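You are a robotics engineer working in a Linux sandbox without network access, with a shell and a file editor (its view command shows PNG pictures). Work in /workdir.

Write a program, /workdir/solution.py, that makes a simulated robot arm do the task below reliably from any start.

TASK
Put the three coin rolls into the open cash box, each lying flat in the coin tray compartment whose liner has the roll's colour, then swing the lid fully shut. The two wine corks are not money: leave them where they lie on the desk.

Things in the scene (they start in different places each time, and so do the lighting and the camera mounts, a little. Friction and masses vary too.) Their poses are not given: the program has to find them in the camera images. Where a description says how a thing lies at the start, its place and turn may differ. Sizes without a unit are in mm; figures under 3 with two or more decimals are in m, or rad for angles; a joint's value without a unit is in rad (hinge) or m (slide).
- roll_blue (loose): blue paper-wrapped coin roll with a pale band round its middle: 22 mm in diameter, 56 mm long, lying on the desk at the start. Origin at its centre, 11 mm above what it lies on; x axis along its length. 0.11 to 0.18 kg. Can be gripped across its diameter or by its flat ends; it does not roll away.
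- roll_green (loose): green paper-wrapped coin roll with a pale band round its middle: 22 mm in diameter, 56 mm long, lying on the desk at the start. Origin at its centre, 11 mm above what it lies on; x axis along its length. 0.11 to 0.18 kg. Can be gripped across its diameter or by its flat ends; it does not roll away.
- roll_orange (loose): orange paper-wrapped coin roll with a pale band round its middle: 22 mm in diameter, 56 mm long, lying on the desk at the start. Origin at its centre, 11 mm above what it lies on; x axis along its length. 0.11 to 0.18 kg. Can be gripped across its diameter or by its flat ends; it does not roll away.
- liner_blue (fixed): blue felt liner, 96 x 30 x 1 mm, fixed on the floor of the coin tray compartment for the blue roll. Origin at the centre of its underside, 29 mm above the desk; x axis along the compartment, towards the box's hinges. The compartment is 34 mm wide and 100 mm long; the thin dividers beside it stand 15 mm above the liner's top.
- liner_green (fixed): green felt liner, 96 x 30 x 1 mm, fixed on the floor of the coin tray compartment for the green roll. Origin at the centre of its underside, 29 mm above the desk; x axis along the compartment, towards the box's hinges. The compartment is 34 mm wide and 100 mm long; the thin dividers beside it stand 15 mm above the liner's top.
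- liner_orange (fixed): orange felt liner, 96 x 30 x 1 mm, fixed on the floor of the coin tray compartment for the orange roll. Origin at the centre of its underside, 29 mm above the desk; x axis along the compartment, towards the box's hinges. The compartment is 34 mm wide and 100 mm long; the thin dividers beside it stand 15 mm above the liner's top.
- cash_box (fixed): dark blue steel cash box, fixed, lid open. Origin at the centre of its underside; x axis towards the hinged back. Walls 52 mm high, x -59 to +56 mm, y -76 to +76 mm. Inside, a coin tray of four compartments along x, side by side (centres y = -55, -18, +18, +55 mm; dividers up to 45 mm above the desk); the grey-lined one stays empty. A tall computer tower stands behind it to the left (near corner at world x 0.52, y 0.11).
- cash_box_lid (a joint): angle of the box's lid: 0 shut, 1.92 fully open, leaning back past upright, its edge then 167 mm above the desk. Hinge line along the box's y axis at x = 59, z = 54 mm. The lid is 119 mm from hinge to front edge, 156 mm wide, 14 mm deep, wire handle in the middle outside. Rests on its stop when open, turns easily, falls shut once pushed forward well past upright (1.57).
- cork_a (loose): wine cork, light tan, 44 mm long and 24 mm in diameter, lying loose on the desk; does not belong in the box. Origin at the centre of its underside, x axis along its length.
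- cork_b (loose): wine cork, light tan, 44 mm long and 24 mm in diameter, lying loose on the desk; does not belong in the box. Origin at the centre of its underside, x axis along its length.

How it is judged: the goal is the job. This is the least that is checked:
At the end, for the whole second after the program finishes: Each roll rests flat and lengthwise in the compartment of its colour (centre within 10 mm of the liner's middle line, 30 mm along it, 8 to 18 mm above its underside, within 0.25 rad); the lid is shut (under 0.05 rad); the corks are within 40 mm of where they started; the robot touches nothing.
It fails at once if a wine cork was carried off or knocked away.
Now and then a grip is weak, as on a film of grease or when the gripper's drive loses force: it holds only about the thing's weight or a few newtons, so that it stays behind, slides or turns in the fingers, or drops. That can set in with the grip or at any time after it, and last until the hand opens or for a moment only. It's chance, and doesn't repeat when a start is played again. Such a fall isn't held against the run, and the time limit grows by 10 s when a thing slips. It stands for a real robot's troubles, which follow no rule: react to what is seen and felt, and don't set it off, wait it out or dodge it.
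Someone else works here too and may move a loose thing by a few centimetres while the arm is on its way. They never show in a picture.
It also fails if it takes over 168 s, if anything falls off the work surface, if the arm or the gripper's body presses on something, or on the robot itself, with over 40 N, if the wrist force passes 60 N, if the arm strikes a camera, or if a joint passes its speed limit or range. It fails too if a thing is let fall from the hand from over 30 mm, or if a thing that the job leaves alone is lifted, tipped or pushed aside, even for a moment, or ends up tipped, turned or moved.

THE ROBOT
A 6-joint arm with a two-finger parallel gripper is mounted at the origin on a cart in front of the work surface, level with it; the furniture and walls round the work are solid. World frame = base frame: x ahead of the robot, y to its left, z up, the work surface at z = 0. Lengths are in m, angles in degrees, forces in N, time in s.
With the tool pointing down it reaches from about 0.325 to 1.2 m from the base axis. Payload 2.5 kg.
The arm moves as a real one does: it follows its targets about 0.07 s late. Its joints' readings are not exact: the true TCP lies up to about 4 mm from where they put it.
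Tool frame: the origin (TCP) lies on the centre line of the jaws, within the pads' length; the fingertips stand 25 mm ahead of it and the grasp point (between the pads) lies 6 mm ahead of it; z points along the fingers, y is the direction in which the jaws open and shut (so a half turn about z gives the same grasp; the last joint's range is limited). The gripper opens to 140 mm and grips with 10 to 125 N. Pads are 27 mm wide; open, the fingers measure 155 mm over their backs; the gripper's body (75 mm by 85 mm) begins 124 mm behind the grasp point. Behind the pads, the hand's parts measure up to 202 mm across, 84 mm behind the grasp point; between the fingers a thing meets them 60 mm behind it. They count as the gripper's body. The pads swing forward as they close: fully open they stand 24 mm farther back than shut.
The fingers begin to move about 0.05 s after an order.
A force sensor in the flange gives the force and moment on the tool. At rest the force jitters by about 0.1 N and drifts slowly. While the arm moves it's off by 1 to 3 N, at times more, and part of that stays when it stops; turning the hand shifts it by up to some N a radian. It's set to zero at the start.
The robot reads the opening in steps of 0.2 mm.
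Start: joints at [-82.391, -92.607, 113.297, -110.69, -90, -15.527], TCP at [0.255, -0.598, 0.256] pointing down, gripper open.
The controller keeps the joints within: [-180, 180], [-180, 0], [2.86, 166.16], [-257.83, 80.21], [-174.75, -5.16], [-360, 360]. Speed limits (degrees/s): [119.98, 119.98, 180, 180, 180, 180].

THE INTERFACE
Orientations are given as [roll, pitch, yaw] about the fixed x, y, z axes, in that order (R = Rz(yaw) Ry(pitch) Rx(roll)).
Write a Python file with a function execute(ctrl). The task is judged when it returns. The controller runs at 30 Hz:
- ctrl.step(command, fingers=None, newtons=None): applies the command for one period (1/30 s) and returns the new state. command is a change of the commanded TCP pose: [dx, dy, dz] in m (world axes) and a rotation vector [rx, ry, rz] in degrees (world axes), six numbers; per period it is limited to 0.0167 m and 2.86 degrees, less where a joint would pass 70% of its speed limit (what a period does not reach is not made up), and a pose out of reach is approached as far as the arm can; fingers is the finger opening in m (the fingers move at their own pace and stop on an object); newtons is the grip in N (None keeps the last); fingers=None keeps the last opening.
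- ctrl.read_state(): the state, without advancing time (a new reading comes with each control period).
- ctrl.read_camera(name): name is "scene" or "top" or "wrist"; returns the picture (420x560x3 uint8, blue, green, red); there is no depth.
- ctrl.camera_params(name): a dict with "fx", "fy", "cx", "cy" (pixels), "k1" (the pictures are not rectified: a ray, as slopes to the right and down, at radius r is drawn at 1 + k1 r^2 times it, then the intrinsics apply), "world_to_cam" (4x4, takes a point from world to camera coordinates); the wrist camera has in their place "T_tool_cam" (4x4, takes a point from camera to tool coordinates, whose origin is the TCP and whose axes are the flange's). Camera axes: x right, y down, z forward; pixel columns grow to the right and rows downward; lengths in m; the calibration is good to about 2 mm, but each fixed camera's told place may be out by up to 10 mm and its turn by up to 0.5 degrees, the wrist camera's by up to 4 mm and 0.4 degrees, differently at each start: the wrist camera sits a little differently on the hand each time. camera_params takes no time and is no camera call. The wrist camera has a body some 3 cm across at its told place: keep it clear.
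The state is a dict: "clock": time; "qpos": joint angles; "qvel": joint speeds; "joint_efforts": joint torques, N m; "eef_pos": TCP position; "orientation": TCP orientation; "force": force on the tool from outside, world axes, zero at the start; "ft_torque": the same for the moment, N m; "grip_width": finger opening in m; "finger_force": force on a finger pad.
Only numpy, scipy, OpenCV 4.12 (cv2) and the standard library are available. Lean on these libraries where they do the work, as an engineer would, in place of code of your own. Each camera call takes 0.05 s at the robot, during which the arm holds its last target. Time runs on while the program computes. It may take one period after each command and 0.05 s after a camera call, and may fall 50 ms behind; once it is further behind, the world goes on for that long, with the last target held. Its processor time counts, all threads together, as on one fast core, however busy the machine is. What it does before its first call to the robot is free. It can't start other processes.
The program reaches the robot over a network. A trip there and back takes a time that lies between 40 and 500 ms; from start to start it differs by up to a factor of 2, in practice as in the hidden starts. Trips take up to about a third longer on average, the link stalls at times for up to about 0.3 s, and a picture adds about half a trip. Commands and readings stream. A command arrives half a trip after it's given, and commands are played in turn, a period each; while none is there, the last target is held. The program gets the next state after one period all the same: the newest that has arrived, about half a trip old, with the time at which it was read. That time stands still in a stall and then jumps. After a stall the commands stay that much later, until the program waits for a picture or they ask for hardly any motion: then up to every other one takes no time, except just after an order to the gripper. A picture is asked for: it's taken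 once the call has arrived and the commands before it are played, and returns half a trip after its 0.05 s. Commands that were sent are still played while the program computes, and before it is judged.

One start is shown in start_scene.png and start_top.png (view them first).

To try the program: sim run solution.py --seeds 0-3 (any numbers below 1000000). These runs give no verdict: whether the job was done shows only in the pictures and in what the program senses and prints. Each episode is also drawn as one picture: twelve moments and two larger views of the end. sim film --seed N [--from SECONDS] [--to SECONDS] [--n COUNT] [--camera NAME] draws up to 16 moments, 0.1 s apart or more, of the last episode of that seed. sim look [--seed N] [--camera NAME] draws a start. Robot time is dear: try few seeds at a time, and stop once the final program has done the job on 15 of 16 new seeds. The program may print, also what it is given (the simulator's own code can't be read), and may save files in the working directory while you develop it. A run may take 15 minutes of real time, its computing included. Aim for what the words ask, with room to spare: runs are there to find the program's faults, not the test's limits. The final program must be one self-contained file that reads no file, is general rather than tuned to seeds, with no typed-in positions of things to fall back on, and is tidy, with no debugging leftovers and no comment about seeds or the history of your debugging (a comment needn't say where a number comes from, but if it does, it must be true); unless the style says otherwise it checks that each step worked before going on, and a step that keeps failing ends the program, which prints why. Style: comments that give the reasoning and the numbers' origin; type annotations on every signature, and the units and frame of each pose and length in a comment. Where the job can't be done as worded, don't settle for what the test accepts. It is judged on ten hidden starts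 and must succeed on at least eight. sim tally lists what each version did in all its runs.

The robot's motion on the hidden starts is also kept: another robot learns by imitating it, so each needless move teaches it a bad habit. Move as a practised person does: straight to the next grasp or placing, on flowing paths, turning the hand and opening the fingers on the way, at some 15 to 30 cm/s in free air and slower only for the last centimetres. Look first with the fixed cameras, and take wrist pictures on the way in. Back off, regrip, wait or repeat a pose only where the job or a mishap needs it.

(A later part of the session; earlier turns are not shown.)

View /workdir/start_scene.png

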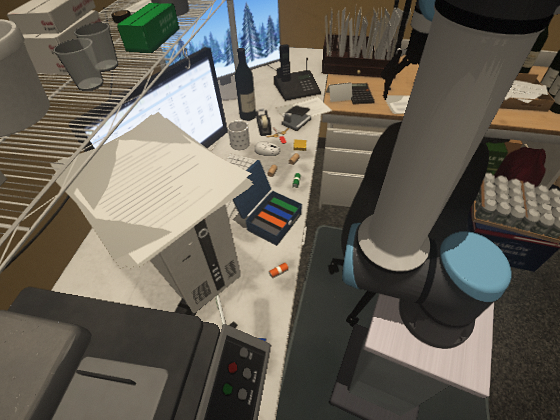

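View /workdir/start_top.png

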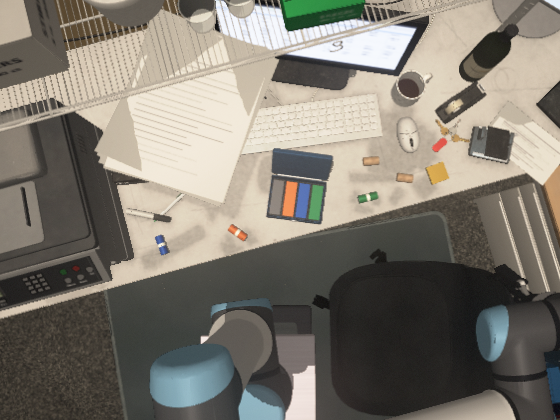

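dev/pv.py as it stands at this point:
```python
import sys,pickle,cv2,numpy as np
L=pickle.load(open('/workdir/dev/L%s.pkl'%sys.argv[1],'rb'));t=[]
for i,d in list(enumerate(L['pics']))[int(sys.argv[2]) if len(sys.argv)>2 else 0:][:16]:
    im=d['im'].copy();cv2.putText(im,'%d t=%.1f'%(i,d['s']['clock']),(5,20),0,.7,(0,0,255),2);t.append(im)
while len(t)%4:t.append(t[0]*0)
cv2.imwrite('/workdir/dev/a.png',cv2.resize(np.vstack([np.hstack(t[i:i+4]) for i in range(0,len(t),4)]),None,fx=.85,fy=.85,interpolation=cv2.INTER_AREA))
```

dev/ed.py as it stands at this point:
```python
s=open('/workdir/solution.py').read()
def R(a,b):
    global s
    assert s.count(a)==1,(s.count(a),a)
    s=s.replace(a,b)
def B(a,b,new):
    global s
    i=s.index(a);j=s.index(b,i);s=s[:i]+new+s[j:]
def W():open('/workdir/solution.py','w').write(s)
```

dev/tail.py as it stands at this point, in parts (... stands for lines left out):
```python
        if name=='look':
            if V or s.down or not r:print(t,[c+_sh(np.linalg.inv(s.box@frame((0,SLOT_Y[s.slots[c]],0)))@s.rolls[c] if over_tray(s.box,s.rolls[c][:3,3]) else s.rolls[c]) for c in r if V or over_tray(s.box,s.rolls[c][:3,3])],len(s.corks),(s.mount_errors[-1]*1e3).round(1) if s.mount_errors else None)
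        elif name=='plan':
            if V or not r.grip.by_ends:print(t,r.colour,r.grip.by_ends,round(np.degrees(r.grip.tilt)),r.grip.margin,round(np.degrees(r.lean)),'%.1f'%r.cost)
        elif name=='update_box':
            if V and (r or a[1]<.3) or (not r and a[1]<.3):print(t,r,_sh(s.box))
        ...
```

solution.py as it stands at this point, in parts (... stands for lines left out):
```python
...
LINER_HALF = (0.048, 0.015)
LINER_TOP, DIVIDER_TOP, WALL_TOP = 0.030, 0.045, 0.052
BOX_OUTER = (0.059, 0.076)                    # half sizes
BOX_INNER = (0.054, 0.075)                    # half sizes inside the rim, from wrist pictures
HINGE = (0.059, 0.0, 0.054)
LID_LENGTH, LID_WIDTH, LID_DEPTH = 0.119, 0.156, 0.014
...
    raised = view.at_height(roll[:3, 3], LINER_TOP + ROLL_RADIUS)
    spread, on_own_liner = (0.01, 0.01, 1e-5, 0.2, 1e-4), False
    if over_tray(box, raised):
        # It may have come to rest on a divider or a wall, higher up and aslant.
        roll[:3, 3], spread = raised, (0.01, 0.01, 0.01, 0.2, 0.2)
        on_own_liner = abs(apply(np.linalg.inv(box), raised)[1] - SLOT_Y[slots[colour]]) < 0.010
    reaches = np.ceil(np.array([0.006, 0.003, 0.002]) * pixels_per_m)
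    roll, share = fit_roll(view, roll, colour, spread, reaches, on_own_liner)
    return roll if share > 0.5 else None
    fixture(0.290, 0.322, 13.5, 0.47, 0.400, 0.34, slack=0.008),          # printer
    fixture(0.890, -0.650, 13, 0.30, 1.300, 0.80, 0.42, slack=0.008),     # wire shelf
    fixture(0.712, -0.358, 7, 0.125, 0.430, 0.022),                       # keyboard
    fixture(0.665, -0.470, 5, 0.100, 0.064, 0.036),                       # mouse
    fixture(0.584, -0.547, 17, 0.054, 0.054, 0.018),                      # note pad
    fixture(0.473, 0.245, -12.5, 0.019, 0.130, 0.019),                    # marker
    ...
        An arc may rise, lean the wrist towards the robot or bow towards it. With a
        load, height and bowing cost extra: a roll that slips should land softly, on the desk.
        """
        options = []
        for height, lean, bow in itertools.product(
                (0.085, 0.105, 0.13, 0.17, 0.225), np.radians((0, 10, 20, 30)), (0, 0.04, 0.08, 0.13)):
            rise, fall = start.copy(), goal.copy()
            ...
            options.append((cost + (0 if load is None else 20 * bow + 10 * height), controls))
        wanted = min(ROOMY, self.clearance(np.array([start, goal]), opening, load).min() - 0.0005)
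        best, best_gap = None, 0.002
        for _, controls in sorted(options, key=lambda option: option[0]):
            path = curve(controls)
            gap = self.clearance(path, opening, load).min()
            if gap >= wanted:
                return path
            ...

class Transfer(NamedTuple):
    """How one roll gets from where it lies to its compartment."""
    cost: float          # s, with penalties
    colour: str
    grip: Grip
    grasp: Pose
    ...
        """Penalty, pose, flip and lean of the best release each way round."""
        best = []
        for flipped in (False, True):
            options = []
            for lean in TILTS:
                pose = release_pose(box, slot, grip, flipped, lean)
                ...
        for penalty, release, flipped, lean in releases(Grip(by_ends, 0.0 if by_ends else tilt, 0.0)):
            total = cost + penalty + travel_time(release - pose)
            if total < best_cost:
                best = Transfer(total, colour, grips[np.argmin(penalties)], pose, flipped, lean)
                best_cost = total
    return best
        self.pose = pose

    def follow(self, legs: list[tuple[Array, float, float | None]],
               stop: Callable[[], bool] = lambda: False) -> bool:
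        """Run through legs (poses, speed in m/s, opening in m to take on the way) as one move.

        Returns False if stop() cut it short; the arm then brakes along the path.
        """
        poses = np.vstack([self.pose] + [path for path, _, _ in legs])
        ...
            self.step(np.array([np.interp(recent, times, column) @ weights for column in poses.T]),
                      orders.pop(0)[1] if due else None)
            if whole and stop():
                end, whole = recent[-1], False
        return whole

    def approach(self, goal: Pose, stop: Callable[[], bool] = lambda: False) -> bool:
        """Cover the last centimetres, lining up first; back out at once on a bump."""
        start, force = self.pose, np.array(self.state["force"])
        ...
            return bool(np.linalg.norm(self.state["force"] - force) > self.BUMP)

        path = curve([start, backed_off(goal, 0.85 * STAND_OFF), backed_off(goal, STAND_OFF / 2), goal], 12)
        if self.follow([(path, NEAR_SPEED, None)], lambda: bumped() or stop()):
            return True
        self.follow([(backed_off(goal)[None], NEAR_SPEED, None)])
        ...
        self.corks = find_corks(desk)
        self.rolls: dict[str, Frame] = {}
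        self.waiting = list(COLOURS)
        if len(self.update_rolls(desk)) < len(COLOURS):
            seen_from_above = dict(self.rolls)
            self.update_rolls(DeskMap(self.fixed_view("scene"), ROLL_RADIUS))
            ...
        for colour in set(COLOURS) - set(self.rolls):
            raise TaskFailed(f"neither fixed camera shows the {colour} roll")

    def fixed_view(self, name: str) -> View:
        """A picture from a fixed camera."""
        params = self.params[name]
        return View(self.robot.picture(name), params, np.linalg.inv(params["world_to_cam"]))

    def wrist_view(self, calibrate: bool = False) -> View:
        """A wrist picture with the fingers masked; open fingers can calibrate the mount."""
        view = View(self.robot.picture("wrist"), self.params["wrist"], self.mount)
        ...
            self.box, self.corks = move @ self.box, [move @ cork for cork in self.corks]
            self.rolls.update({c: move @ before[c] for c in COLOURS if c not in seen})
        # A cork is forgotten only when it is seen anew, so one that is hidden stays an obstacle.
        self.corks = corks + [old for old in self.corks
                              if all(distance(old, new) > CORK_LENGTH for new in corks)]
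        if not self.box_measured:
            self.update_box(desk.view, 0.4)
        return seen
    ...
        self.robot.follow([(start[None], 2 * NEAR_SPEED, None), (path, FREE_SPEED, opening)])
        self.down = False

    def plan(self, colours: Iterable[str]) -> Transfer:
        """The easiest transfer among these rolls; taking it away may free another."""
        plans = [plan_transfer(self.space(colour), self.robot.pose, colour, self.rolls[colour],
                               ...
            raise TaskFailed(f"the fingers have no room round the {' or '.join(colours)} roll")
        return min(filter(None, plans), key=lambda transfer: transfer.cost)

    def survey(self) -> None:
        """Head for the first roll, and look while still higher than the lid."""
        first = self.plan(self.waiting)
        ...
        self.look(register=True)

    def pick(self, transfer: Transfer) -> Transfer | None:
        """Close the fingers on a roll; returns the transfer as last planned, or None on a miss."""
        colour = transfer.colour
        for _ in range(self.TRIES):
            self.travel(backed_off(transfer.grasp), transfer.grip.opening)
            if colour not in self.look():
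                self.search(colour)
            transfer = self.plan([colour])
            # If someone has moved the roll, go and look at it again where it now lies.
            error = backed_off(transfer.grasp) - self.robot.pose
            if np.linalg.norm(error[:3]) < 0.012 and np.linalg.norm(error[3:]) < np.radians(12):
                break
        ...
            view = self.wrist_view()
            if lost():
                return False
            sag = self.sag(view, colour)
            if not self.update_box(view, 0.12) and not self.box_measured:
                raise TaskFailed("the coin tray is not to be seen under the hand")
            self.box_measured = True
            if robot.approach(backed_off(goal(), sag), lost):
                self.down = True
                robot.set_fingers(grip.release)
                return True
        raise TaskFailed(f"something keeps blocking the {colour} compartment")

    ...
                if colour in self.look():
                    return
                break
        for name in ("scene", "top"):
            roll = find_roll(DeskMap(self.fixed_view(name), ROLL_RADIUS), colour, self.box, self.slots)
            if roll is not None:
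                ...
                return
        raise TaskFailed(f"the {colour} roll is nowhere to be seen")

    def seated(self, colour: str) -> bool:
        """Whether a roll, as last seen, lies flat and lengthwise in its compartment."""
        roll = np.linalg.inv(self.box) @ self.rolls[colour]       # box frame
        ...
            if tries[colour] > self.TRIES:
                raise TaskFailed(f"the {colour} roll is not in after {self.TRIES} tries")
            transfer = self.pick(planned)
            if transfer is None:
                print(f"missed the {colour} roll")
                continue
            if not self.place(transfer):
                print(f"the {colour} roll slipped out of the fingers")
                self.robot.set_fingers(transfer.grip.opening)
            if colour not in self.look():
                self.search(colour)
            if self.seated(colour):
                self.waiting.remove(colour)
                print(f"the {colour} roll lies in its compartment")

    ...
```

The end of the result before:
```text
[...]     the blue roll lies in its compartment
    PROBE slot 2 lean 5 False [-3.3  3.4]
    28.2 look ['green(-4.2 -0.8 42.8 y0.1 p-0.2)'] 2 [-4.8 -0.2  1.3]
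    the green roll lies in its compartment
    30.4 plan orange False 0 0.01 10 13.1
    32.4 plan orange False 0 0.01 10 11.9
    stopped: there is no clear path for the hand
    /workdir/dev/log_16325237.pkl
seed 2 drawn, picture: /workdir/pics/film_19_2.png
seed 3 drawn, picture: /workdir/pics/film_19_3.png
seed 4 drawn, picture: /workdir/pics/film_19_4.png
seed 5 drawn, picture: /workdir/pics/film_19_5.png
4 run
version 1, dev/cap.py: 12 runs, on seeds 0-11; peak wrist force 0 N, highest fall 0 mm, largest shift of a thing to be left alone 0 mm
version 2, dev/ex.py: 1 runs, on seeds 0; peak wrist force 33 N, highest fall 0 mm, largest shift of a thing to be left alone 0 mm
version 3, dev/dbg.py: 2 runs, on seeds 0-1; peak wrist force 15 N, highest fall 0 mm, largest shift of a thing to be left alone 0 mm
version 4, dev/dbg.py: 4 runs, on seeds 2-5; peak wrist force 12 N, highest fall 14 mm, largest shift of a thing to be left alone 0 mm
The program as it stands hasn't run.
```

```bash
cd /workdir; python3 dev/pv.py 3; cp dev/a.png dev/b.png; python3 dev/pv.py 2; python3 - <<'E'
import pickle,numpy as np
for s in(2,3):
  for d in pickle.load(open(f'dev/L{s}.pkl','rb'))['pics']:
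    if 'job' in d:print(s,round(d['s']['clock'],1),[(c[:2,3]*1e3).round().tolist() for c in d['job'][3]],(d['job'][2]['blue'][:3,3]*1e3).round(),(d['job'][0][:2,3]*1e3).round())
E
```

View /workdir/dev/a.png

View /workdir/dev/b.png

```text
2 0.2 [[400.0, 200.0], [558.0, -376.0], [739.0, -528.0]] [ 629. -362.   11.] [540. -69.]
2 2.9 [[552.0, -376.0], [396.0, 195.0], [735.0, -533.0]] [ 640. -374.   11.] [536. -74.]
2 6.1 [[395.0, 197.0], [552.0, -376.0], [735.0, -533.0]] [ 640. -374.   11.] [536. -74.]
2 10.1 [[395.0, 197.0], [552.0, -376.0], [735.0, -533.0]] [ 640. -374.   11.] [536. -74.]
2 17.0 [[395.0, 197.0], [552.0, -376.0], [735.0, -533.0]] [ 640. -374.   11.] [534. -71.]
2 20.0 [[395.0, 197.0], [552.0, -376.0], [735.0, -533.0]] [ 640. -374.   11.] [534. -71.]
2 23.8 [[395.0, 197.0], [552.0, -376.0], [735.0, -533.0]] [535. -52.  96.] [534. -71.]
2 25.5 [[395.0, 197.0], [552.0, -376.0], [735.0, -533.0]] [535. -50.  38.] [535. -70.]
2 28.2 [[395.0, 197.0], [552.0, -376.0], [735.0, -533.0]] [535. -50.  38.] [535. -70.]
2 32.4 [[395.0, 197.0], [552.0, -376.0], [735.0, -533.0]] [535. -50.  38.] [535. -70.]
2 34.0 [[395.0, 197.0], [552.0, -376.0], [735.0, -533.0]] [535. -50.  38.] [535. -71.]
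2 37.5 [[395.0, 197.0], [552.0, -376.0], [735.0, -533.0]] [535. -50.  38.] [535. -71.]
3 0.3 [[407.0, 233.0], [548.0, -334.0], [700.0, -587.0]] [ 560. -194.   11.] [522. -54.]
3 3.1 [[551.0, -323.0], [411.0, 242.0], [704.0, -577.0]] [ 553. -164.   11.] [526. -45.]
3 4.7 [[549.0, -323.0], [411.0, 242.0], [704.0, -577.0]] [ 553. -164.   11.] [526. -45.]
3 8.6 [[549.0, -323.0], [411.0, 242.0], [704.0, -577.0]] [ 553. -164.   11.] [526. -45.]
3 16.6 [[549.0, -323.0], [411.0, 242.0], [704.0, -577.0]] [ 553. -164.   11.] [525. -44.]
3 18.6 [[549.0, -323.0], [411.0, 242.0], [704.0, -577.0]] [ 553. -164.   11.] [525. -44.]
3 22.1 [[549.0, -323.0], [411.0, 242.0], [704.0, -577.0]] [ 553. -164.   11.] [525. -44.]
3 30.7 [[549.0, -323.0], [411.0, 242.0], [704.0, -577.0]] [ 549. -162.   11.] [526. -45.]
3 32.1 [[549.0, -323.0], [411.0, 242.0], [704.0, -577.0]] [ 550. -163.   11.] [526. -45.]
3 35.6 [[549.0, -323.0], [411.0, 242.0], [704.0, -577.0]] [ 550. -162.   11.] [526. -45.]
3 36.9 [[549.0, -323.0], [411.0, 242.0], [704.0, -577.0]] [ 550. -163.   11.] [526. -45.]
3 40.7 [[549.0, -323.0], [411.0, 242.0], [704.0, -577.0]] [522. -63.  96.] [526. -45.]
3 42.4 [[549.0, -323.0], [411.0, 242.0], [704.0, -577.0]] [514. -58.  39.] [525. -45.]
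3 46.0 [[549.0, -323.0], [411.0, 242.0], [704.0, -577.0]] [514. -58.  39.] [525. -45.]
```

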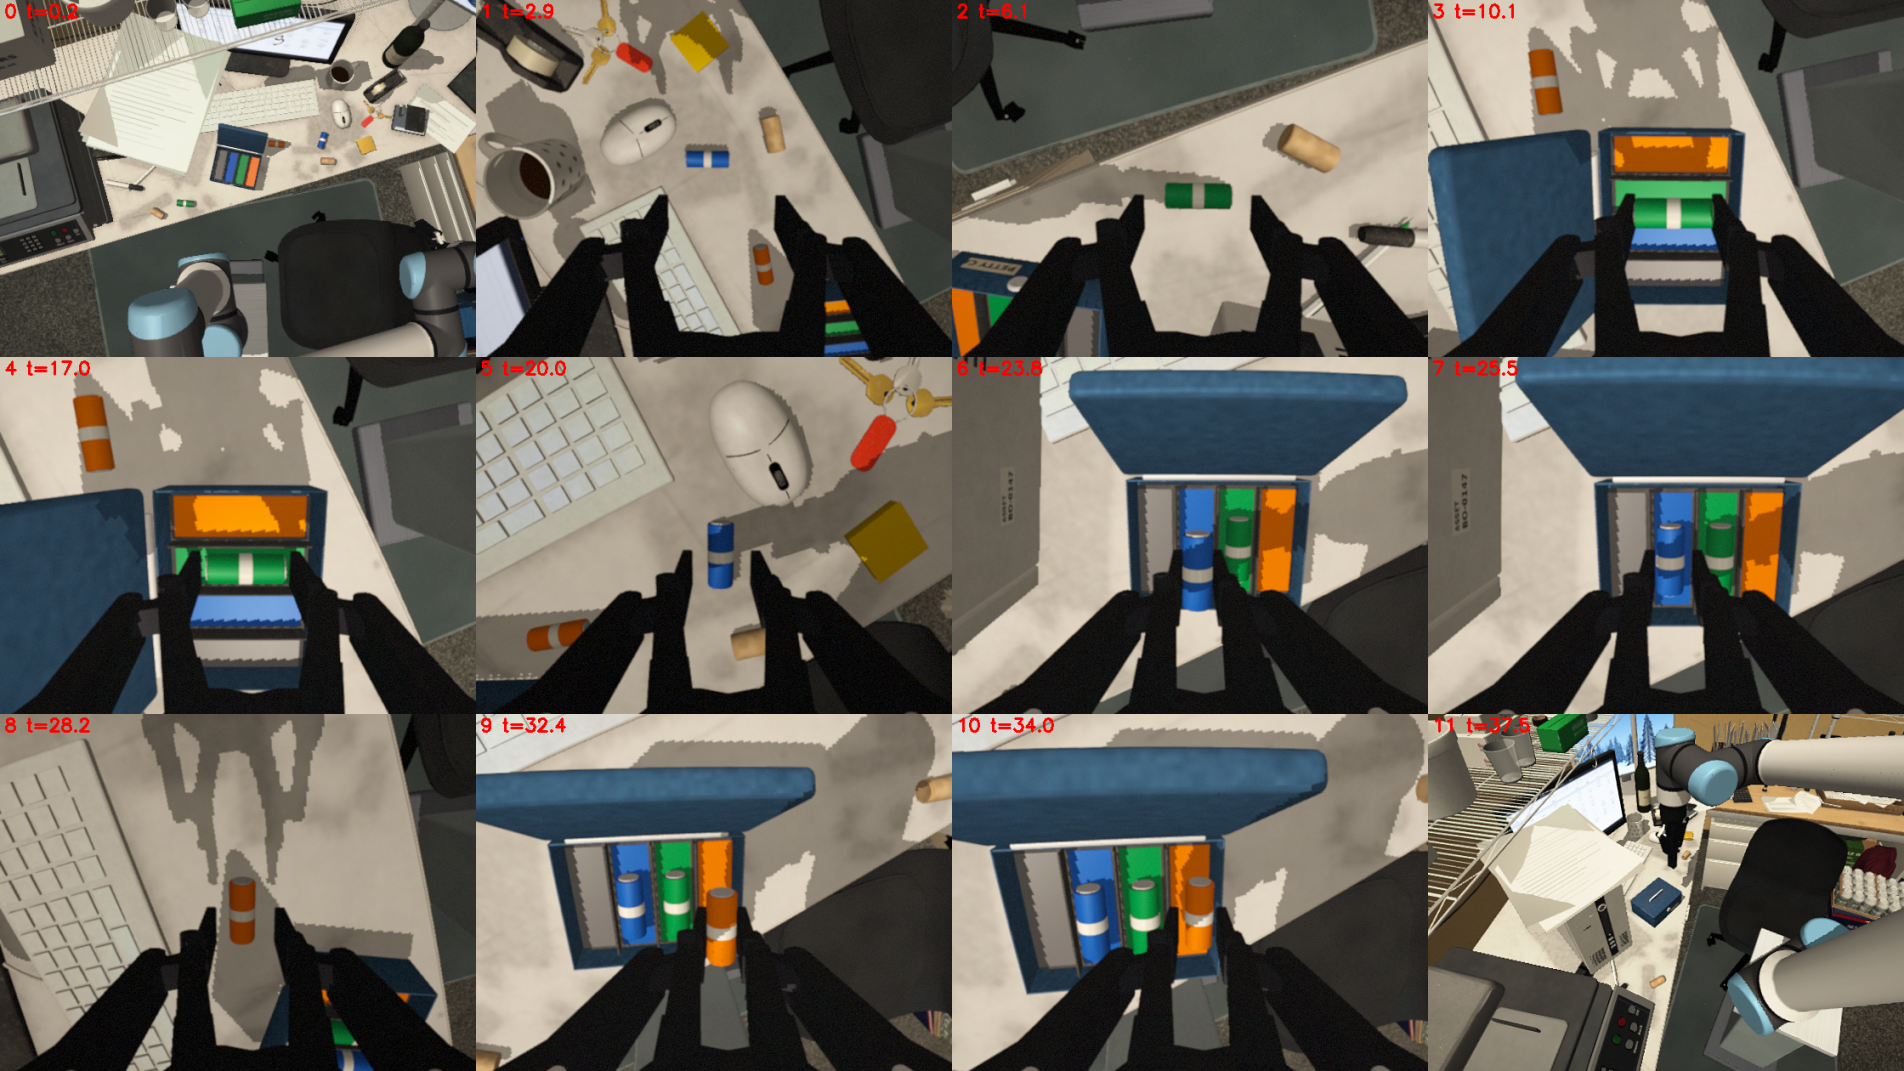

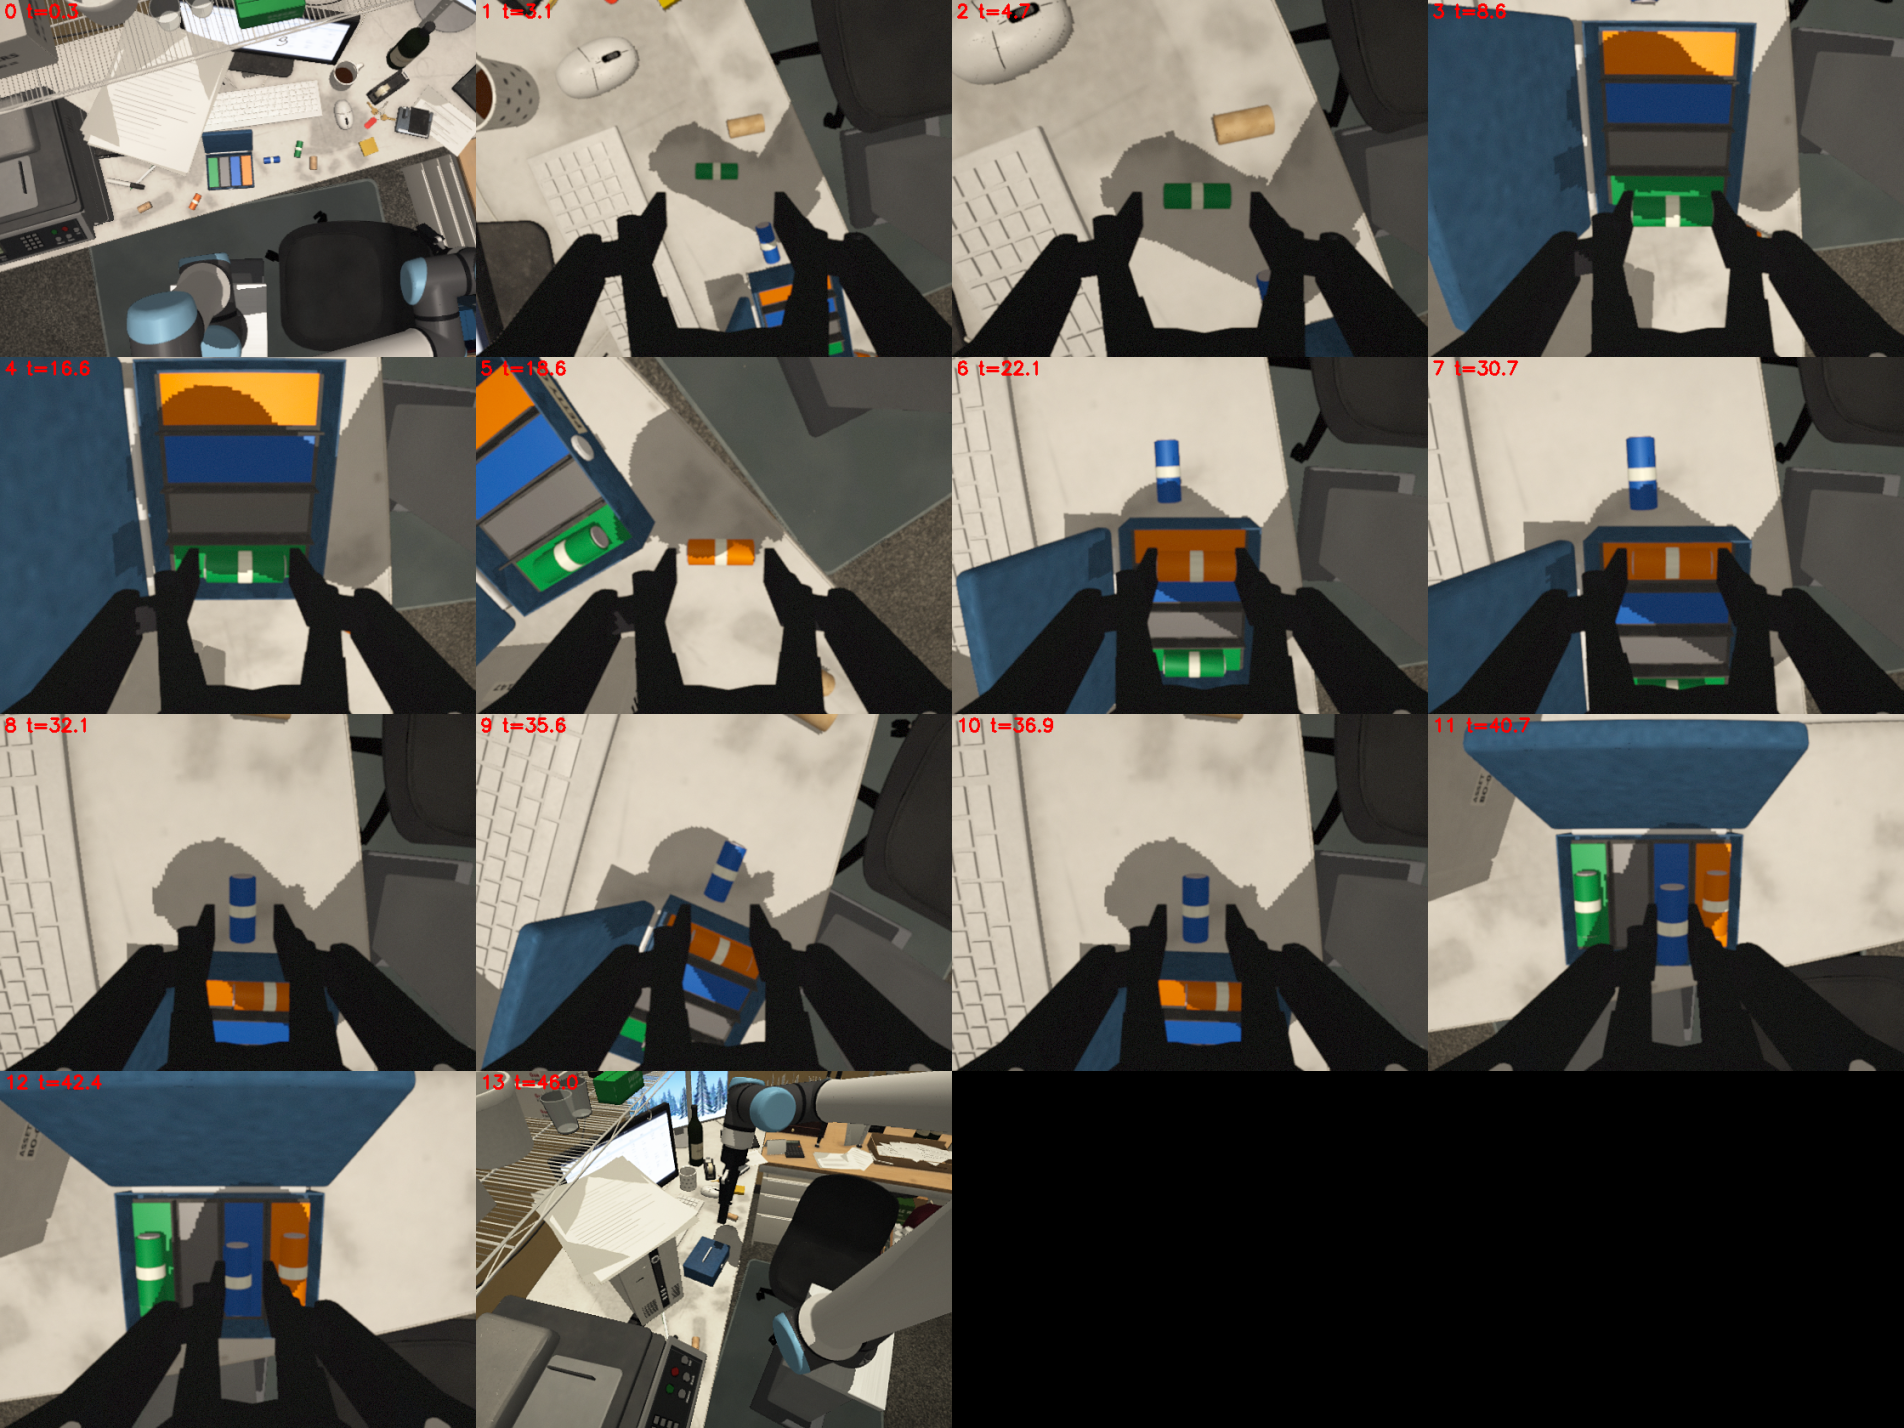

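```bash
cd /workdir/dev; python3 - <<'E'
from ed import *
R("fixture(0.665, -0.470, 5, 0.100, 0.064, 0.036),                       # mouse","fixture(0.680, -0.454, 5, 0.070, 0.034, 0.021, slack=0.019),          # mouse, rounded")
R("BOX_INNER = (0.054, 0.075)                    # half sizes inside the rim, from wrist pictures","BOX_INNER = (0.054, 0.074)                    # half sizes inside the rim, from wrist pictures")
B("        # It may have come to rest on a divider","    reaches = np.ceil",'''        roll[:3, 3] = raised
        in_box = np.linalg.inv(box) @ roll
        if abs(in_box[0, 0]) > np.cos(0.3):
            spread = (0.01, 0.01, 0.002, 0.2, 0.1)
            on_own_liner = abs(in_box[1, 3] - SLOT_Y[slots[colour]]) < SLOT_HALF[1]
        else:
            # Turned this far it fits no compartment: it lies on the dividers, perhaps aslant.
            roll[:3, 3] = view.at_height(raised, DIVIDER_TOP + ROLL_RADIUS)
            spread = (0.01, 0.01, 0.002, 0.2, 0.1)
''')
R("            spread = (0.01, 0.01, 0.002, 0.2, 0.1)\n            on_own","            on_own")
R("            spread = (0.01, 0.01, 0.002, 0.2, 0.1)\n","")
R("        roll[:3, 3] = raised\n","        roll[:3, 3], spread = raised, (0.01, 0.01, 0.002, 0.2, 0.1)\n")
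B("        options = []\n        for height, lean, bow","        wanted =",'''        height, lean, bow, first, second = np.array([
            (*shape, *shares) for *shape, shares in itertools.product(
                (0.085, 0.105, 0.13, 0.17, 0.225),                # TCP z, m
                np.radians((0, 8, 16, 24)), (0, 0.03, 0.07, 0.12),   # rad, m
                ((0.3, 0.7), (0.5, 1.0), (0.0, 0.5)))]).T         # where along the way they act
        controls = np.array([[start] * 4 + [goal] * 2] * len(height))
        controls[:, (1, 4), 2] = np.maximum(controls[:, (1, 4), 2], height[:, None])
        for index, share in ((2, first), (3, second)):
            controls[:, index] = controls[:, 1] + share[:, None] * (controls[:, 4] - controls[:, 1])
            controls[:, index, 0] -= bow
            controls[:, index, 5] -= lean
        costs = travel_time(np.diff(controls, axis=1)).sum(1) + lean
        if load is not None:
            costs += 20 * bow + 10 * height
''')
R("        for _, controls in sorted(options, key=lambda option: option[0]):\n            path = curve(controls)\n","""        for index in np.argsort(costs.round(3), kind="stable"):
            path = curve(controls[index])
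            if self.clearance(path[5::6], opening, load).min() < min(wanted, best_gap):
                continue                # a few poses are enough to rule most arcs out
""")
R('''               stop: Callable[[], bool] = lambda: False) -> bool:
        """Run''','''               stop: Callable[[], bool] = lambda: False, brake: bool = True) -> bool:
        """Run''')
R("the arm then brakes along the path.","the arm then brakes along the path, or,\n        without brake (for slow moves), halts on the spot.")
R("                end, whole = recent[-1], False\n","                end, whole = recent[-1] if brake else 0.0, False\n")
R("lambda: bumped() or stop()):","lambda: bumped() or stop(), brake=False):")
R("            sag = self.sag(view, colour)\n","            sag = self.sag(view, colour) if grip.by_ends else 0.0     # held across, it has room below\n")
R("                robot.set_fingers(grip.release)\n","                robot.step(robot.pose, grip.release)\n                robot.settle()\n")
B("        if len(self.update_rolls(desk))","    def fixed_view",'''        seen = self.update_rolls(desk)
        for colour in COLOURS:
            if colour not in seen and not self.find_from_afar(colour, "scene"):
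                raise TaskFailed(f"neither fixed camera shows the {colour} roll")

''')
R("    def wrist_view(",'''    def find_from_afar(self, colour: str, camera: str) -> bool:
        """Look for a roll with a fixed camera, whose error the box in the same picture shows."""
        view = self.fixed_view(camera)
        box, share = fit_box(view, self.box, self.slots, (0.015, 0.015, 0.01), (8, 3, 2))
        roll = find_roll(DeskMap(view, ROLL_RADIUS), colour, box, self.slots)
        if roll is None or share < 0.2:
            return False
        self.rolls[colour] = self.box @ np.linalg.inv(box) @ roll
        return True

    def wrist_view(''')
B('        for name in ("scene", "top"):','    def seated','''        if not any(self.find_from_afar(colour, camera) for camera in ("scene", "top")):
            raise TaskFailed(f"the {colour} roll is nowhere to be seen")

''')
B("        self.corks = corks + [old","        if not self.box_measured:",'''        for cork in corks:
            gaps = [distance(old, cork) for old in self.corks]
            if min(gaps, default=np.inf) < 0.06:
                del self.corks[np.argmin(gaps)]
        self.corks += corks
''')
B('    def plan(self','    def survey','''    def plan(self, colours: list[str]) -> Transfer:
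        """The transfer to do next: the nearest roll, unless a neighbour may be cramping its grip."""
        hand, cramped = self.robot.pose, None
        for colour in sorted(colours, key=lambda c: distance(self.rolls[c], frame(hand[:3]))):
            roll = self.rolls[colour]
            transfer = plan_transfer(self.space(colour), hand, colour, roll, self.box, self.slots[colour])
            if transfer is None:
                continue
            alone = all(distance(roll, self.rolls[c]) > 0.09 for c in colours if c != colour)
            if alone or (transfer.grip.by_ends and transfer.grip.margin >= ROOMY):
                return transfer
            cramped = cramped or transfer
        if cramped is None:
            raise TaskFailed(f"the fingers have no room round the {' or '.join(colours)} roll")
        return cramped

''')
R("    cost: float          # s, with penalties\n","");R("Transfer(total, colour,","Transfer(colour,")
R("""                self.search(colour)
            transfer = self.plan([colour])""","""                self.search(colour)
            if self.seated(colour):
                return None             # it has fallen into its place after all
            transfer = self.plan([colour])""")
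R("or None on a miss.","or None if not held.")
B("            if transfer is None:\n                print(f\"missed","            if self.seated(colour):\n                self.waiting",'''            if transfer is None:
                print(f"the {colour} roll was not picked up")
            else:
                if not self.place(transfer):
                    print(f"the {colour} roll slipped out of the fingers")
                    self.robot.set_fingers(transfer.grip.opening)
                if colour not in self.look():
                    self.search(colour)
''')
W()
E
sed -i "s/,'%.1f'%r.cost//" tail.py
cat > mc.py <<'E'
import sys;sys.path.insert(0,'/workdir')
from solution import *
import glob,pickle,time,collections
np.set_printoptions(precision=0,suppress=True,linewidth=170)
class C:
    def __init__(s,d):s.d=d
    def read_state(s):return s.d['s']
    def read_camera(s,n):return s.d[n]
    def camera_params(s,n):return s.d[n+'_p']
P=lambda p:np.r_[p[:3]*1e3,np.degrees(p[3:])]
j=Job(C(pickle.load(open(sorted(glob.glob('cap_*.pkl'))[0],'rb'))));p0=j.robot.pose;N=collections.Counter();T=[];Y=[]
for i in range(int(sys.argv[1]),int(sys.argv[2])):
    g=np.random.default_rng(i);U=g.uniform
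    j.box=frame((U(.505,.545),U(-.125,-.02),0),U(-.33,.3));j.slots=dict(zip(COLOURS,g.permutation(4).tolist()));th=[]
    sp=Space([*FURNITURE,Block(j.box,(-.06,-.078,0),(.11,.078,.1),0)],j.mount[:3,3])
    while len(th)<5:
        f=frame((U(.385,.485),U(.01,.27),.011) if len(th)<2 else (U(.51,.66),U(-.44,-.16),.011),U(-1.57,1.57))
        pts=apply(f,grid((-.02,0,.02),[0],[0]));d=np.sqrt((np.maximum(np.abs(sp.turn@pts.T+sp.shift)-sp.half,0)**2).reshape(-1,3,3).sum(1)).min()
        if d>.022 and f[0,3]>.425-.235*f[1,3] and all(distance(f,o)>.055 for o in th):th.append(f)
    th=[th[k] for k in g.permutation(5)];j.rolls=dict(zip(COLOURS,th));j.corks=th[3:];j.waiting=list(COLOURS);j.robot.pose=p0;j.down=False
    try:
      st='survey';t=j.plan(j.waiting);q=backed_off(t.grasp,LOOK_OUT-t.grasp[2]);a=j.space().route(p0,q,.08);j.robot.pose=q
      if j.space().clearance(a,.08).min()<.004:print(i,'survey tight',P(q),j.space().clearance(a,.08).min())
      while j.waiting:
        st='plan';t0=time.process_time();t=j.plan(j.waiting);c=t.colour;gr=t.grip;r=release_pose(j.box,j.slots[c],gr,t.flipped,t.lean)
        st='a';a=j.space().route(j.leaving_pose(),backed_off(t.grasp),max(.064,gr.opening));ga=j.space().clearance(a,gr.opening).min();sp=j.space(c)
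        st='b';b=sp.route(backed_off(t.grasp,.03),backed_off(r),gr.width,gr.load());gb=sp.clearance(b,gr.width,gr.load()).min();T.append(time.process_time()-t0)
        N[gr.by_ends,gr.margin]+=1;Y+=[t.grasp[3],r[3]];N['offdesk']+=int((b[:,0]<.405-.235*b[:,1]).any());N['bigturn']+=int(abs(r[3]-t.grasp[3])>2.2)
        gg=sp.clearance(t.grasp[None],gr.opening)[0]
        if min(ga,gb,gg)<.004:print(i,'tight',1e3*np.array([ga,gb,gg]),gr.by_ends,P(t.grasp),P(r))
        j.robot.pose=r;j.down=True;j.waiting.remove(c);j.rolls[c]=j.box@frame((0,SLOT_Y[j.slots[c]],.041))
      st='lid';j.robot.follow=lambda *a:0;j.settled_lid_angle=lambda:0
      import io,contextlib
      with contextlib.redirect_stdout(io.StringIO()):j.shut_lid()
    except TaskFailed as e:print(i,'FAIL',st,e,t.grip.by_ends,P(t.grasp),P(r),[(j.rolls[c][:2,3]*1e3,round(heading(j.rolls[c])*57)) for c in j.waiting] if st=='plan' else '')
print(N,np.percentile(T,[50,90,100])*1e3,np.degrees([min(Y),max(Y)]))
E
export OPENBLAS_NUM_THREADS=1; for k in 0 1 2 3; do python3 mc.py $((k*100)) $((k*100+100)) > mc$k.txt & done; wait; cat mc?.txt
```

```text
1 tight [11. 13.  3.] True [435.  22.  31. -44. -14. -14.] [ 517.  -42.   64. -104.    0.    0.]
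4 FAIL lid the hand has no room behind the lid True [ 423.  218.   27. -149.    0.    0.] [524. -21.  60. -74.   5.   1.] 
6 tight [25. 14.  2.] True [ 634. -437.   29.   -4.   -1.  -10.] [ 517. -143.   62.   84.    0.   -0.]
13 tight [7. 7. 4.] False [ 480.   80.   32. -124.   12.   -8.] [ 521.   13.   81. -171.   12.  -13.]
13 FAIL lid the hand has no room behind the lid False [ 480.   80.   32. -124.   12.   -8.] [ 521.   13.   81. -171.   12.  -13.] 
18 survey tight [ 670. -204.  209.  -20.    5.   14.] -0.02676070988178253
18 tight [-27.   7.   8.] True [ 625. -188.   30.  -20.    5.   14.] [525.   2.  63. -99.  10.  -2.]
20 FAIL lid the hand has no room behind the lid True [411.  88.  28.  13.   1.  -5.] [517. -58.  61.  75.  -0.  -0.] 
21 tight [11.  3. 13.] False [477. 190.  32. -54. -12.  -9.] [529. -80.  77.   7.   2. -15.]
27 tight [27. 10.  2.] True [ 639. -425.   31.  -26.   -9.  -18.] [ 515. -144.   64. -105.    0.    0.]
28 FAIL lid the hand has no room behind the lid True [418. 238.  27.  -9.  -0.   0.] [543. -87.  60. -81.  -0.   0.] 
30 FAIL lid the hand has no room behind the lid True [465.  92.  31.  20.   7. -19.] [524. -29.  64.  74.  10.  -3.] 
35 tight [17. 10.  4.] False [ 656. -173.   31.  -51.    4.    3.] [503. -28.  79.  15.   8.   7.]
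35 FAIL lid the hand has no room behind the lid False [ 656. -173.   31.  -51.    4.    3.] [503. -28.  79.  15.   8.   7.] 
40 tight [23.  3. 12.] True [ 615. -193.   27.   15.   -0.   -0.] [526. -36.  60. 105.   0.  -0.]
40 FAIL lid the hand has no room behind the lid True [412. 171.  27.  48.  -0.  -0.] [535. -71.  60. 105.   0.  -0.] 
41 tight [13.  2.  6.] True [ 630. -194.   31.   41.   13.  -15.] [543. -29.  64.  76.  10.  -2.]
41 FAIL lid the hand has no room behind the lid True [420. 143.  27. 108.   0.  -0.] [535. -61.  60.  76.  -0.  -0.] 
42 tight [16.  1. 14.] True [475. 179.  29. 148.  -5.  -8.] [521. -28.  62. 102.   5.   1.]
42 FAIL lid the hand has no room behind the lid True [475. 179.  29. 148.  -5.  -8.] [521. -28.  62. 102.   5.   1.] 
48 tight [8. 5. 3.] True [471. 170.  31. -85. -20.  -2.] [517.  -9.  64. -90.   5.  -0.]
49 tight [29.  2. 23.] True [ 531. -219.   27.    7.   -0.   -0.] [517. -44.  60.  85.  -0.  -0.]
61 tight [11.  3. 27.] False [409. 131.  30. -76.  -0.   0.] [514. -26.  75.   5.  -0.  -0.]
61 tight [ 5. 12.  3.] True [ 650. -168.   27.  -25.   -0.    0.] [521. -99.  60. -85.  -0.   0.]
84 FAIL b there is no clear path for the hand False [456. 181.  32. -39.  -6.  -8.] [534. -82.  80.   9.  -8. -11.] 
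85 tight [17.  4.  8.] False [ 654. -382.   30.  -34.   -0.    0.] [503. -57.  75.  -2.  -0.   0.]
91 tight [10. 10.  3.] True [469.  86.  31. -19.  -7. -19.] [516. -48.  64. -79.   0.   0.]
92 FAIL plan the fingers have no room round the blue roll True [ 651. -277.   28.  -63.   -4.   -2.] [527. -99.  61. -96.  -0.   0.] [(array([484., 214.]), 9)]
96 FAIL lid the hand has no room behind the lid True [ 651. -350.   27.   86.   -0.   -0.] [530. -66.  60.  91.   0.  -0.] 
Counter({(True, 0.01): 234, (False, 0.01): 23, (True, 0.003): 22, (True, 0.006): 15, (False, 0.003): 2, 'offdesk': 1, (False, 0.006): 1, 'bigturn': 0}) [ 37.  87. 208.] [-196.  148.]
101 tight [16.  3.  8.] True [452. 132.  28. 186.   0.  -5.] [530. -35.  61.  99.   5.   1.]
101 FAIL lid the hand has no room behind the lid True [452. 132.  28. 186.   0.  -5.] [530. -35.  61.  99.   5.   1.] 
102 tight [ 9. 10.  2.] True [ 650. -162.   28.  -14.    1.    5.] [ 518. -118.   61.  -79.   -0.    0.]
107 FAIL lid the hand has no room behind the lid True [ 596. -404.   27.   81.   -0.   -0.] [527. -57.  60.  89.  -0.  -0.] 
108 FAIL plan the fingers have no room round the green roll True [ 439.  116.   28. -158.    2.   -5.] [ 531.  -75.   61. -105.    0.    0.] [(array([ 660., -388.]), -28)]
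115 tight [14.  2. 23.] True [407. 116.  27. 161.   0.  -0.] [529. -44.  60.  91.   0.  -0.]
115 FAIL lid the hand has no room behind the lid True [407. 116.  27. 161.   0.  -0.] [529. -44.  60.  91.   0.  -0.] 
119 tight [12. 10.  3.] True [477.  55.  31. -59.  17.  10.] [543. -67.  64. -79.  -0.   0.]
119 FAIL lid the hand has no room behind the lid True [ 602. -339.   27. -157.    0.    0.] [536. -33.  60. -79.   5.   1.] 
124 FAIL lid the hand has no room behind the lid True [ 654. -363.   31. -107.  -19.    6.] [538. -61.  64. -74.   0.   0.] 
126 tight [17.  3. 44.] True [395. 222.  27. -11.  -0.   0.] [496. -42.  60.  73.  -0.  -0.]
128 tight [12. 12.  3.] True [444. 249.  27. -28.  -0.   0.] [ 524. -130.   60.  -93.    0.    0.]
134 FAIL lid the hand has no room behind the lid False [ 625. -425.   30.  -40.   -0.    0.] [540. -54.  75.   1.  -0.  -0.] 
139 FAIL lid the hand has no room behind the lid True [394. 210.  27.  41.  -0.  -0.] [522. -47.  60.  76.   5.  -1.] 
154 tight [31. 11.  3.] True [ 517. -263.   31. -118.   18.  -10.] [ 535.   -5.   64. -102.   10.   -2.]
169 tight [24. -0. 15.] False [ 643. -394.   30.  -34.   -0.    0.] [518. -96.  78.  -2. -10.   0.]
170 FAIL survey there is no clear path for the hand True [448. 187.  29. -25.  -4.  -9.] [519. -63.  60. -92.   0.   0.] 
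174 FAIL lid the hand has no room behind the lid True [466. 188.  29.   2.   0. -10.] [525.  12.  62. -76.  10.   2.] 
176 FAIL lid the hand has no room behind the lid False [477. 195.  32. -31.  -8. -13.] [ 545. -162.   81.   16.   -6.  -17.] 
178 tight [ 7.  2. 11.] True [472.  72.  30. -11.  -3. -15.] [549. -67.  63.  71.  -0.  -0.]
179 FAIL lid the hand has no room behind the lid True [ 424.  258.   27. -102.    0.    0.] [543. -45.  60. -74.  -0.   0.] 
192 FAIL a there is no clear path for the hand True [ 600. -224.   31. -184.    1.   20.] [ 545.  -10.   64. -109.    5.   -2.] 
197 FAIL lid the hand has no room behind the lid True [398. 165.  27. -83.  -0.   0.] [536. -27.  60. -80.   5.   1.] 
199 tight [29. 15.  2.] True [ 641. -393.   31.   -5.   -2.  -20.] [ 513. -113.   64.   74.   -0.   -0.]
199 tight [19.  4. 29.] True [ 635. -275.   27.   35.   -0.   -0.] [533. -44.  60.  74.   5.  -1.]
199 FAIL lid the hand has no room behind the lid True [ 635. -275.   27.   35.   -0.   -0.] [533. -44.  60.  74.   5.  -1.] 
Counter({(True, 0.01): 224, (False, 0.01): 26, (True, 0.003): 23, (True, 0.006): 18, 'offdesk': 3, (False, 0.006): 3, 'bigturn': 1}) [ 38.  87. 225.] [-239.  186.]
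206 FAIL lid the hand has no room behind the lid True [ 594. -323.   27. -150.    0.    0.] [ 552. -138.   60.  -73.   -0.    0.] 
215 FAIL lid the hand has no room behind the lid True [469.  90.  31.  58.  17. -11.] [522. -69.  64. 107.   0.  -0.] 
218 FAIL lid the hand has no room behind the lid True [ 410.   64.   28. -158.    2.   -5.] [537. -45.  61. -80.  -0.   0.] 
220 FAIL lid the hand has no room behind the lid True [456. 163.  30.  -4.  -1. -15.] [ 550. -160.   63.  -77.    0.    0.] 
226 survey tight [ 652. -191.  204. -143.  -12.   16.] -0.04374123871326446
226 tight [-44.  11.   5.] True [ 602. -230.   31. -143.  -12.   16.] [523. -35.  64. -75.   0.   0.]
226 FAIL lid the hand has no room behind the lid False [ 463.  180.   31. -196.   -1.   -5.] [ 531.  -70.   76. -165.    1.   -5.] 
228 FAIL lid the hand has no room behind the lid True [ 648. -379.   27.   98.    0.   -0.] [528. -25.  60.  89.  10.  -0.] 
236 FAIL lid the hand has no room behind the lid True [ 404.  228.   27. -132.    0.    0.] [530. -75.  60. -76.  -0.   0.] 
237 tight [ 4. 10.  8.] True [ 594. -286.   31. -186.    2.   20.] [ 531.  -61.   64. -101.    0.    0.]
238 FAIL lid the hand has no room behind the lid True [ 552. -161.   27.  -43.   -0.    0.] [513. -20.  60. -75.   5.   1.] 
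245 tight [12. 15.  3.] True [ 509. -260.   31. -178.    1.  -20.] [ 503. -128.   64. -105.    0.    0.]
248 FAIL lid the hand has no room behind the lid True [419. 232.  28. 104.   5.   1.] [532. -33.  61.  73.  10.  -3.] 
249 FAIL lid the hand has no room behind the lid True [403. 215.  27. -80.  -0.   0.] [526.  26.  60. -75.  14.   4.] 
250 tight [8. 7. 3.] False [ 476.   98.   32. -134.   11.  -10.] [ 518.   -4.   81. -197.    5.  -17.]
254 tight [24. 15.  4.] True [ 653. -276.   28.  -64.   -4.   -2.] [511. -18.  61. -82.   5.   1.]
256 tight [ 3. 12.  7.] True [418.  68.  28.  -8.  -1.  -5.] [515.  26.  60. -73.  14.   4.]
256 FAIL lid the hand has no room behind the lid True [ 615. -432.   27. -136.    0.    0.] [546. -75.  60. -73.  -0.   0.] 
262 FAIL lid the hand has no room behind the lid True [429.  21.  28. -85.   5.   0.] [523. -12.  61. -77.   5.   1.] 
268 FAIL lid the hand has no room behind the lid True [408. 103.  27.  93.   0.  -0.] [535. -54.  60. 104.   0.  -0.] 
272 tight [16. 13.  3.] True [ 642. -187.   30.  -65.   14.    6.] [ 520. -106.   63.  -85.   -0.    0.]
280 FAIL lid the hand has no room behind the lid True [ 450.  227.   27. -117.    0.    0.] [538. -33.  60. -81.   5.   1.] 
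283 tight [18. -1.  6.] True [422. 237.  31.  67.  18.  -8.] [533. -38.  64.  88.   5.  -0.]
283 FAIL lid the hand has no room behind the lid True [422. 237.  31.  67.  18.  -8.] [533. -38.  64.  88.   5.  -0.] 
285 tight [12. 17.  2.] True [ 585. -276.   31. -159.   -7.   19.] [ 518. -154.   64.  -74.    0.    0.]
289 tight [6. 7. 2.] True [ 655. -233.   30.  -36.    9.   12.] [537. -97.  63. -98.  -0.   0.]
298 FAIL plan the fingers have no room round the orange roll True [436.  79.  29.  38.   6.  -8.] [521. -77.  62.  88.   0.  -0.] [(array([ 652., -389.]), 83)]
299 FAIL lid the hand has no room behind the lid True [ 634. -340.   27.  112.    0.   -0.] [546. -34.  60.  72.  10.  -3.] 
Counter({(True, 0.01): 225, (False, 0.01): 36, (True, 0.006): 20, (True, 0.003): 14, (False, 0.003): 2, (False, 0.006): 2, 'offdesk': 1, 'bigturn': 0}) [ 39.  87. 270.] [-212.  173.]
302 FAIL lid the hand has no room behind the lid True [410. 193.  27. -53.  -0.   0.] [537. -69.  60. -73.  -0.   0.] 
306 tight [17.  3. 12.] True [473. 116.  31.  20.   7. -19.] [516. -41.  64.  76.   5.  -1.]
306 FAIL lid the hand has no room behind the lid True [473. 116.  31.  20.   7. -19.] [516. -41.  64.  76.   5.  -1.] 
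315 tight [17. 13.  4.] True [445. 248.  30.  -9.  -2. -15.] [530. -50.  63. -97.   0.   0.]
316 FAIL lid the hand has no room behind the lid True [458. 113.  31. -20.  -7. -19.] [ 556. -173.   64.  -74.    0.    0.] 
317 FAIL lid the hand has no room behind the lid True [473. 210.  29. -76. -10.  -2.] [523. -52.  62. -73.  -0.   0.] 
318 FAIL lid the hand has no room behind the lid True [ 517. -227.   27.  -55.   -0.    0.] [554. -99.  60. -75.  -0.   0.] 
322 tight [15. 11.  2.] True [473.  97.  31. -36. -12. -16.] [516. -57.  64. -99.   0.   0.]
323 FAIL lid the hand has no room behind the lid True [ 650. -303.   28. -105.    5.   -1.] [528. -91.  61. -74.  -0.   0.] 
324 tight [11. 18.  3.] True [ 565. -351.   31.   -4.    1.   20.] [ 512. -117.   64.  -89.   -0.    0.]
324 FAIL lid the hand has no room behind the lid True [ 526. -302.   27.   33.   -0.   -0.] [510. -44.  60.  91.   0.  -0.] 
326 tight [29.  2. 51.] True [ 562. -392.   27.   16.   -0.   -0.] [491. -17.  60. 103.   0.  -0.]
330 FAIL lid the hand has no room behind the lid True [ 573. -182.   27. -118.    0.    0.] [551. -83.  60. -79.  -0.   0.] 
334 tight [3. 5. 8.] True [ 646. -182.   29. -184.    1.   10.] [ 514.  -99.   62. -107.    0.    0.]
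336 FAIL lid the hand has no room behind the lid True [434. 176.  28.   7.   1.  -5.] [534. -74.  61. -74.  -0.   0.] 
343 tight [12.  4.  7.] True [ 633. -368.   28.   36.    3.   -4.] [541. -62.  61.  81.  -0.  -0.]
343 tight [13. 13.  3.] True [ 626. -430.   31.   21.    7.  -19.] [535. -98.  64.  81.  -0.  -0.]
344 tight [12. 10.  4.] True [436.  83.  31. -90.  20.   0.] [ 545. -136.   64.  -74.   -0.    0.]
344 FAIL lid the hand has no room behind the lid True [ 513. -326.   27. -147.    0.    0.] [514. -30.  60. -74.  -0.   0.] 
345 tight [13.  2. 16.] False [ 644. -389.   30.  -36.   -0.    0.] [518. -33.  78.  10.  10.   2.]
345 FAIL lid the hand has no room behind the lid False [ 644. -389.   30.  -36.   -0.    0.] [518. -33.  78.  10.  10.   2.] 
351 tight [17.  3. 33.] True [ 547. -321.   27.  125.    0.   -0.] [531. -54.  60.  76.  -0.  -0.]
351 FAIL lid the hand has no room behind the lid True [ 547. -321.   27.  125.    0.   -0.] [531. -54.  60.  76.  -0.  -0.] 
352 tight [12.  4. 16.] False [ 647. -384.   30.  -61.   -0.    0.] [ 521. -117.   78.    9.  -10.   -2.]
352 FAIL lid the hand has no room behind the lid False [ 647. -384.   30.  -61.   -0.    0.] [ 521. -117.   78.    9.  -10.   -2.] 
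353 FAIL lid the hand has no room behind the lid False [414.  79.  31. -79.  -5.  -1.] [524. -69.  79.   7.  11.  -4.] 
354 FAIL plan the fingers have no room round the orange roll True [466. 185.  28. 162.  -2.  -5.] [530. -89.  61.  78.  -0.  -0.] [(array([ 645., -427.]), -59)]
358 FAIL a there is no clear path for the hand True [ 583. -198.   31.  -34.   11.   17.] [529. -15.  64. -94.   5.  -0.] 
360 FAIL lid the hand has no room behind the lid True [ 448.  239.   27. -164.    0.    0.] [526.  16.  60. -77.  15.   3.] 
373 FAIL lid the hand has no room behind the lid True [ 607. -316.   27.  -55.   -0.    0.] [ 548. -124.   60.  -80.   -0.    0.] 
381 FAIL lid the hand has no room behind the lid True [ 626. -187.   27. -120.    0.    0.] [546. -80.  60. -77.  -0.   0.] 
388 FAIL lid the hand has no room behind the lid False [479. 202.  32. -80. -10.  -2.] [496.  14.  80.   9.  11.  -8.] 
390 FAIL plan the fingers have no room round the blue roll True [ 612. -189.   27.  -73.   -0.    0.] [529. -46.  60. -82.  -0.   0.] [(array([477.,  87.]), -56)]
397 tight [31. 18.  3.] True [ 563. -318.   31. -123.   17.  -11.] [518. -97.  64. -90.  -0.   0.]
Counter({(True, 0.01): 234, (False, 0.01): 23, (True, 0.006): 18, (True, 0.003): 16, (False, 0.006): 5, 'offdesk': 2, 'bigturn': 0}) [ 40.  85. 234.] [-200.  165.]
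```

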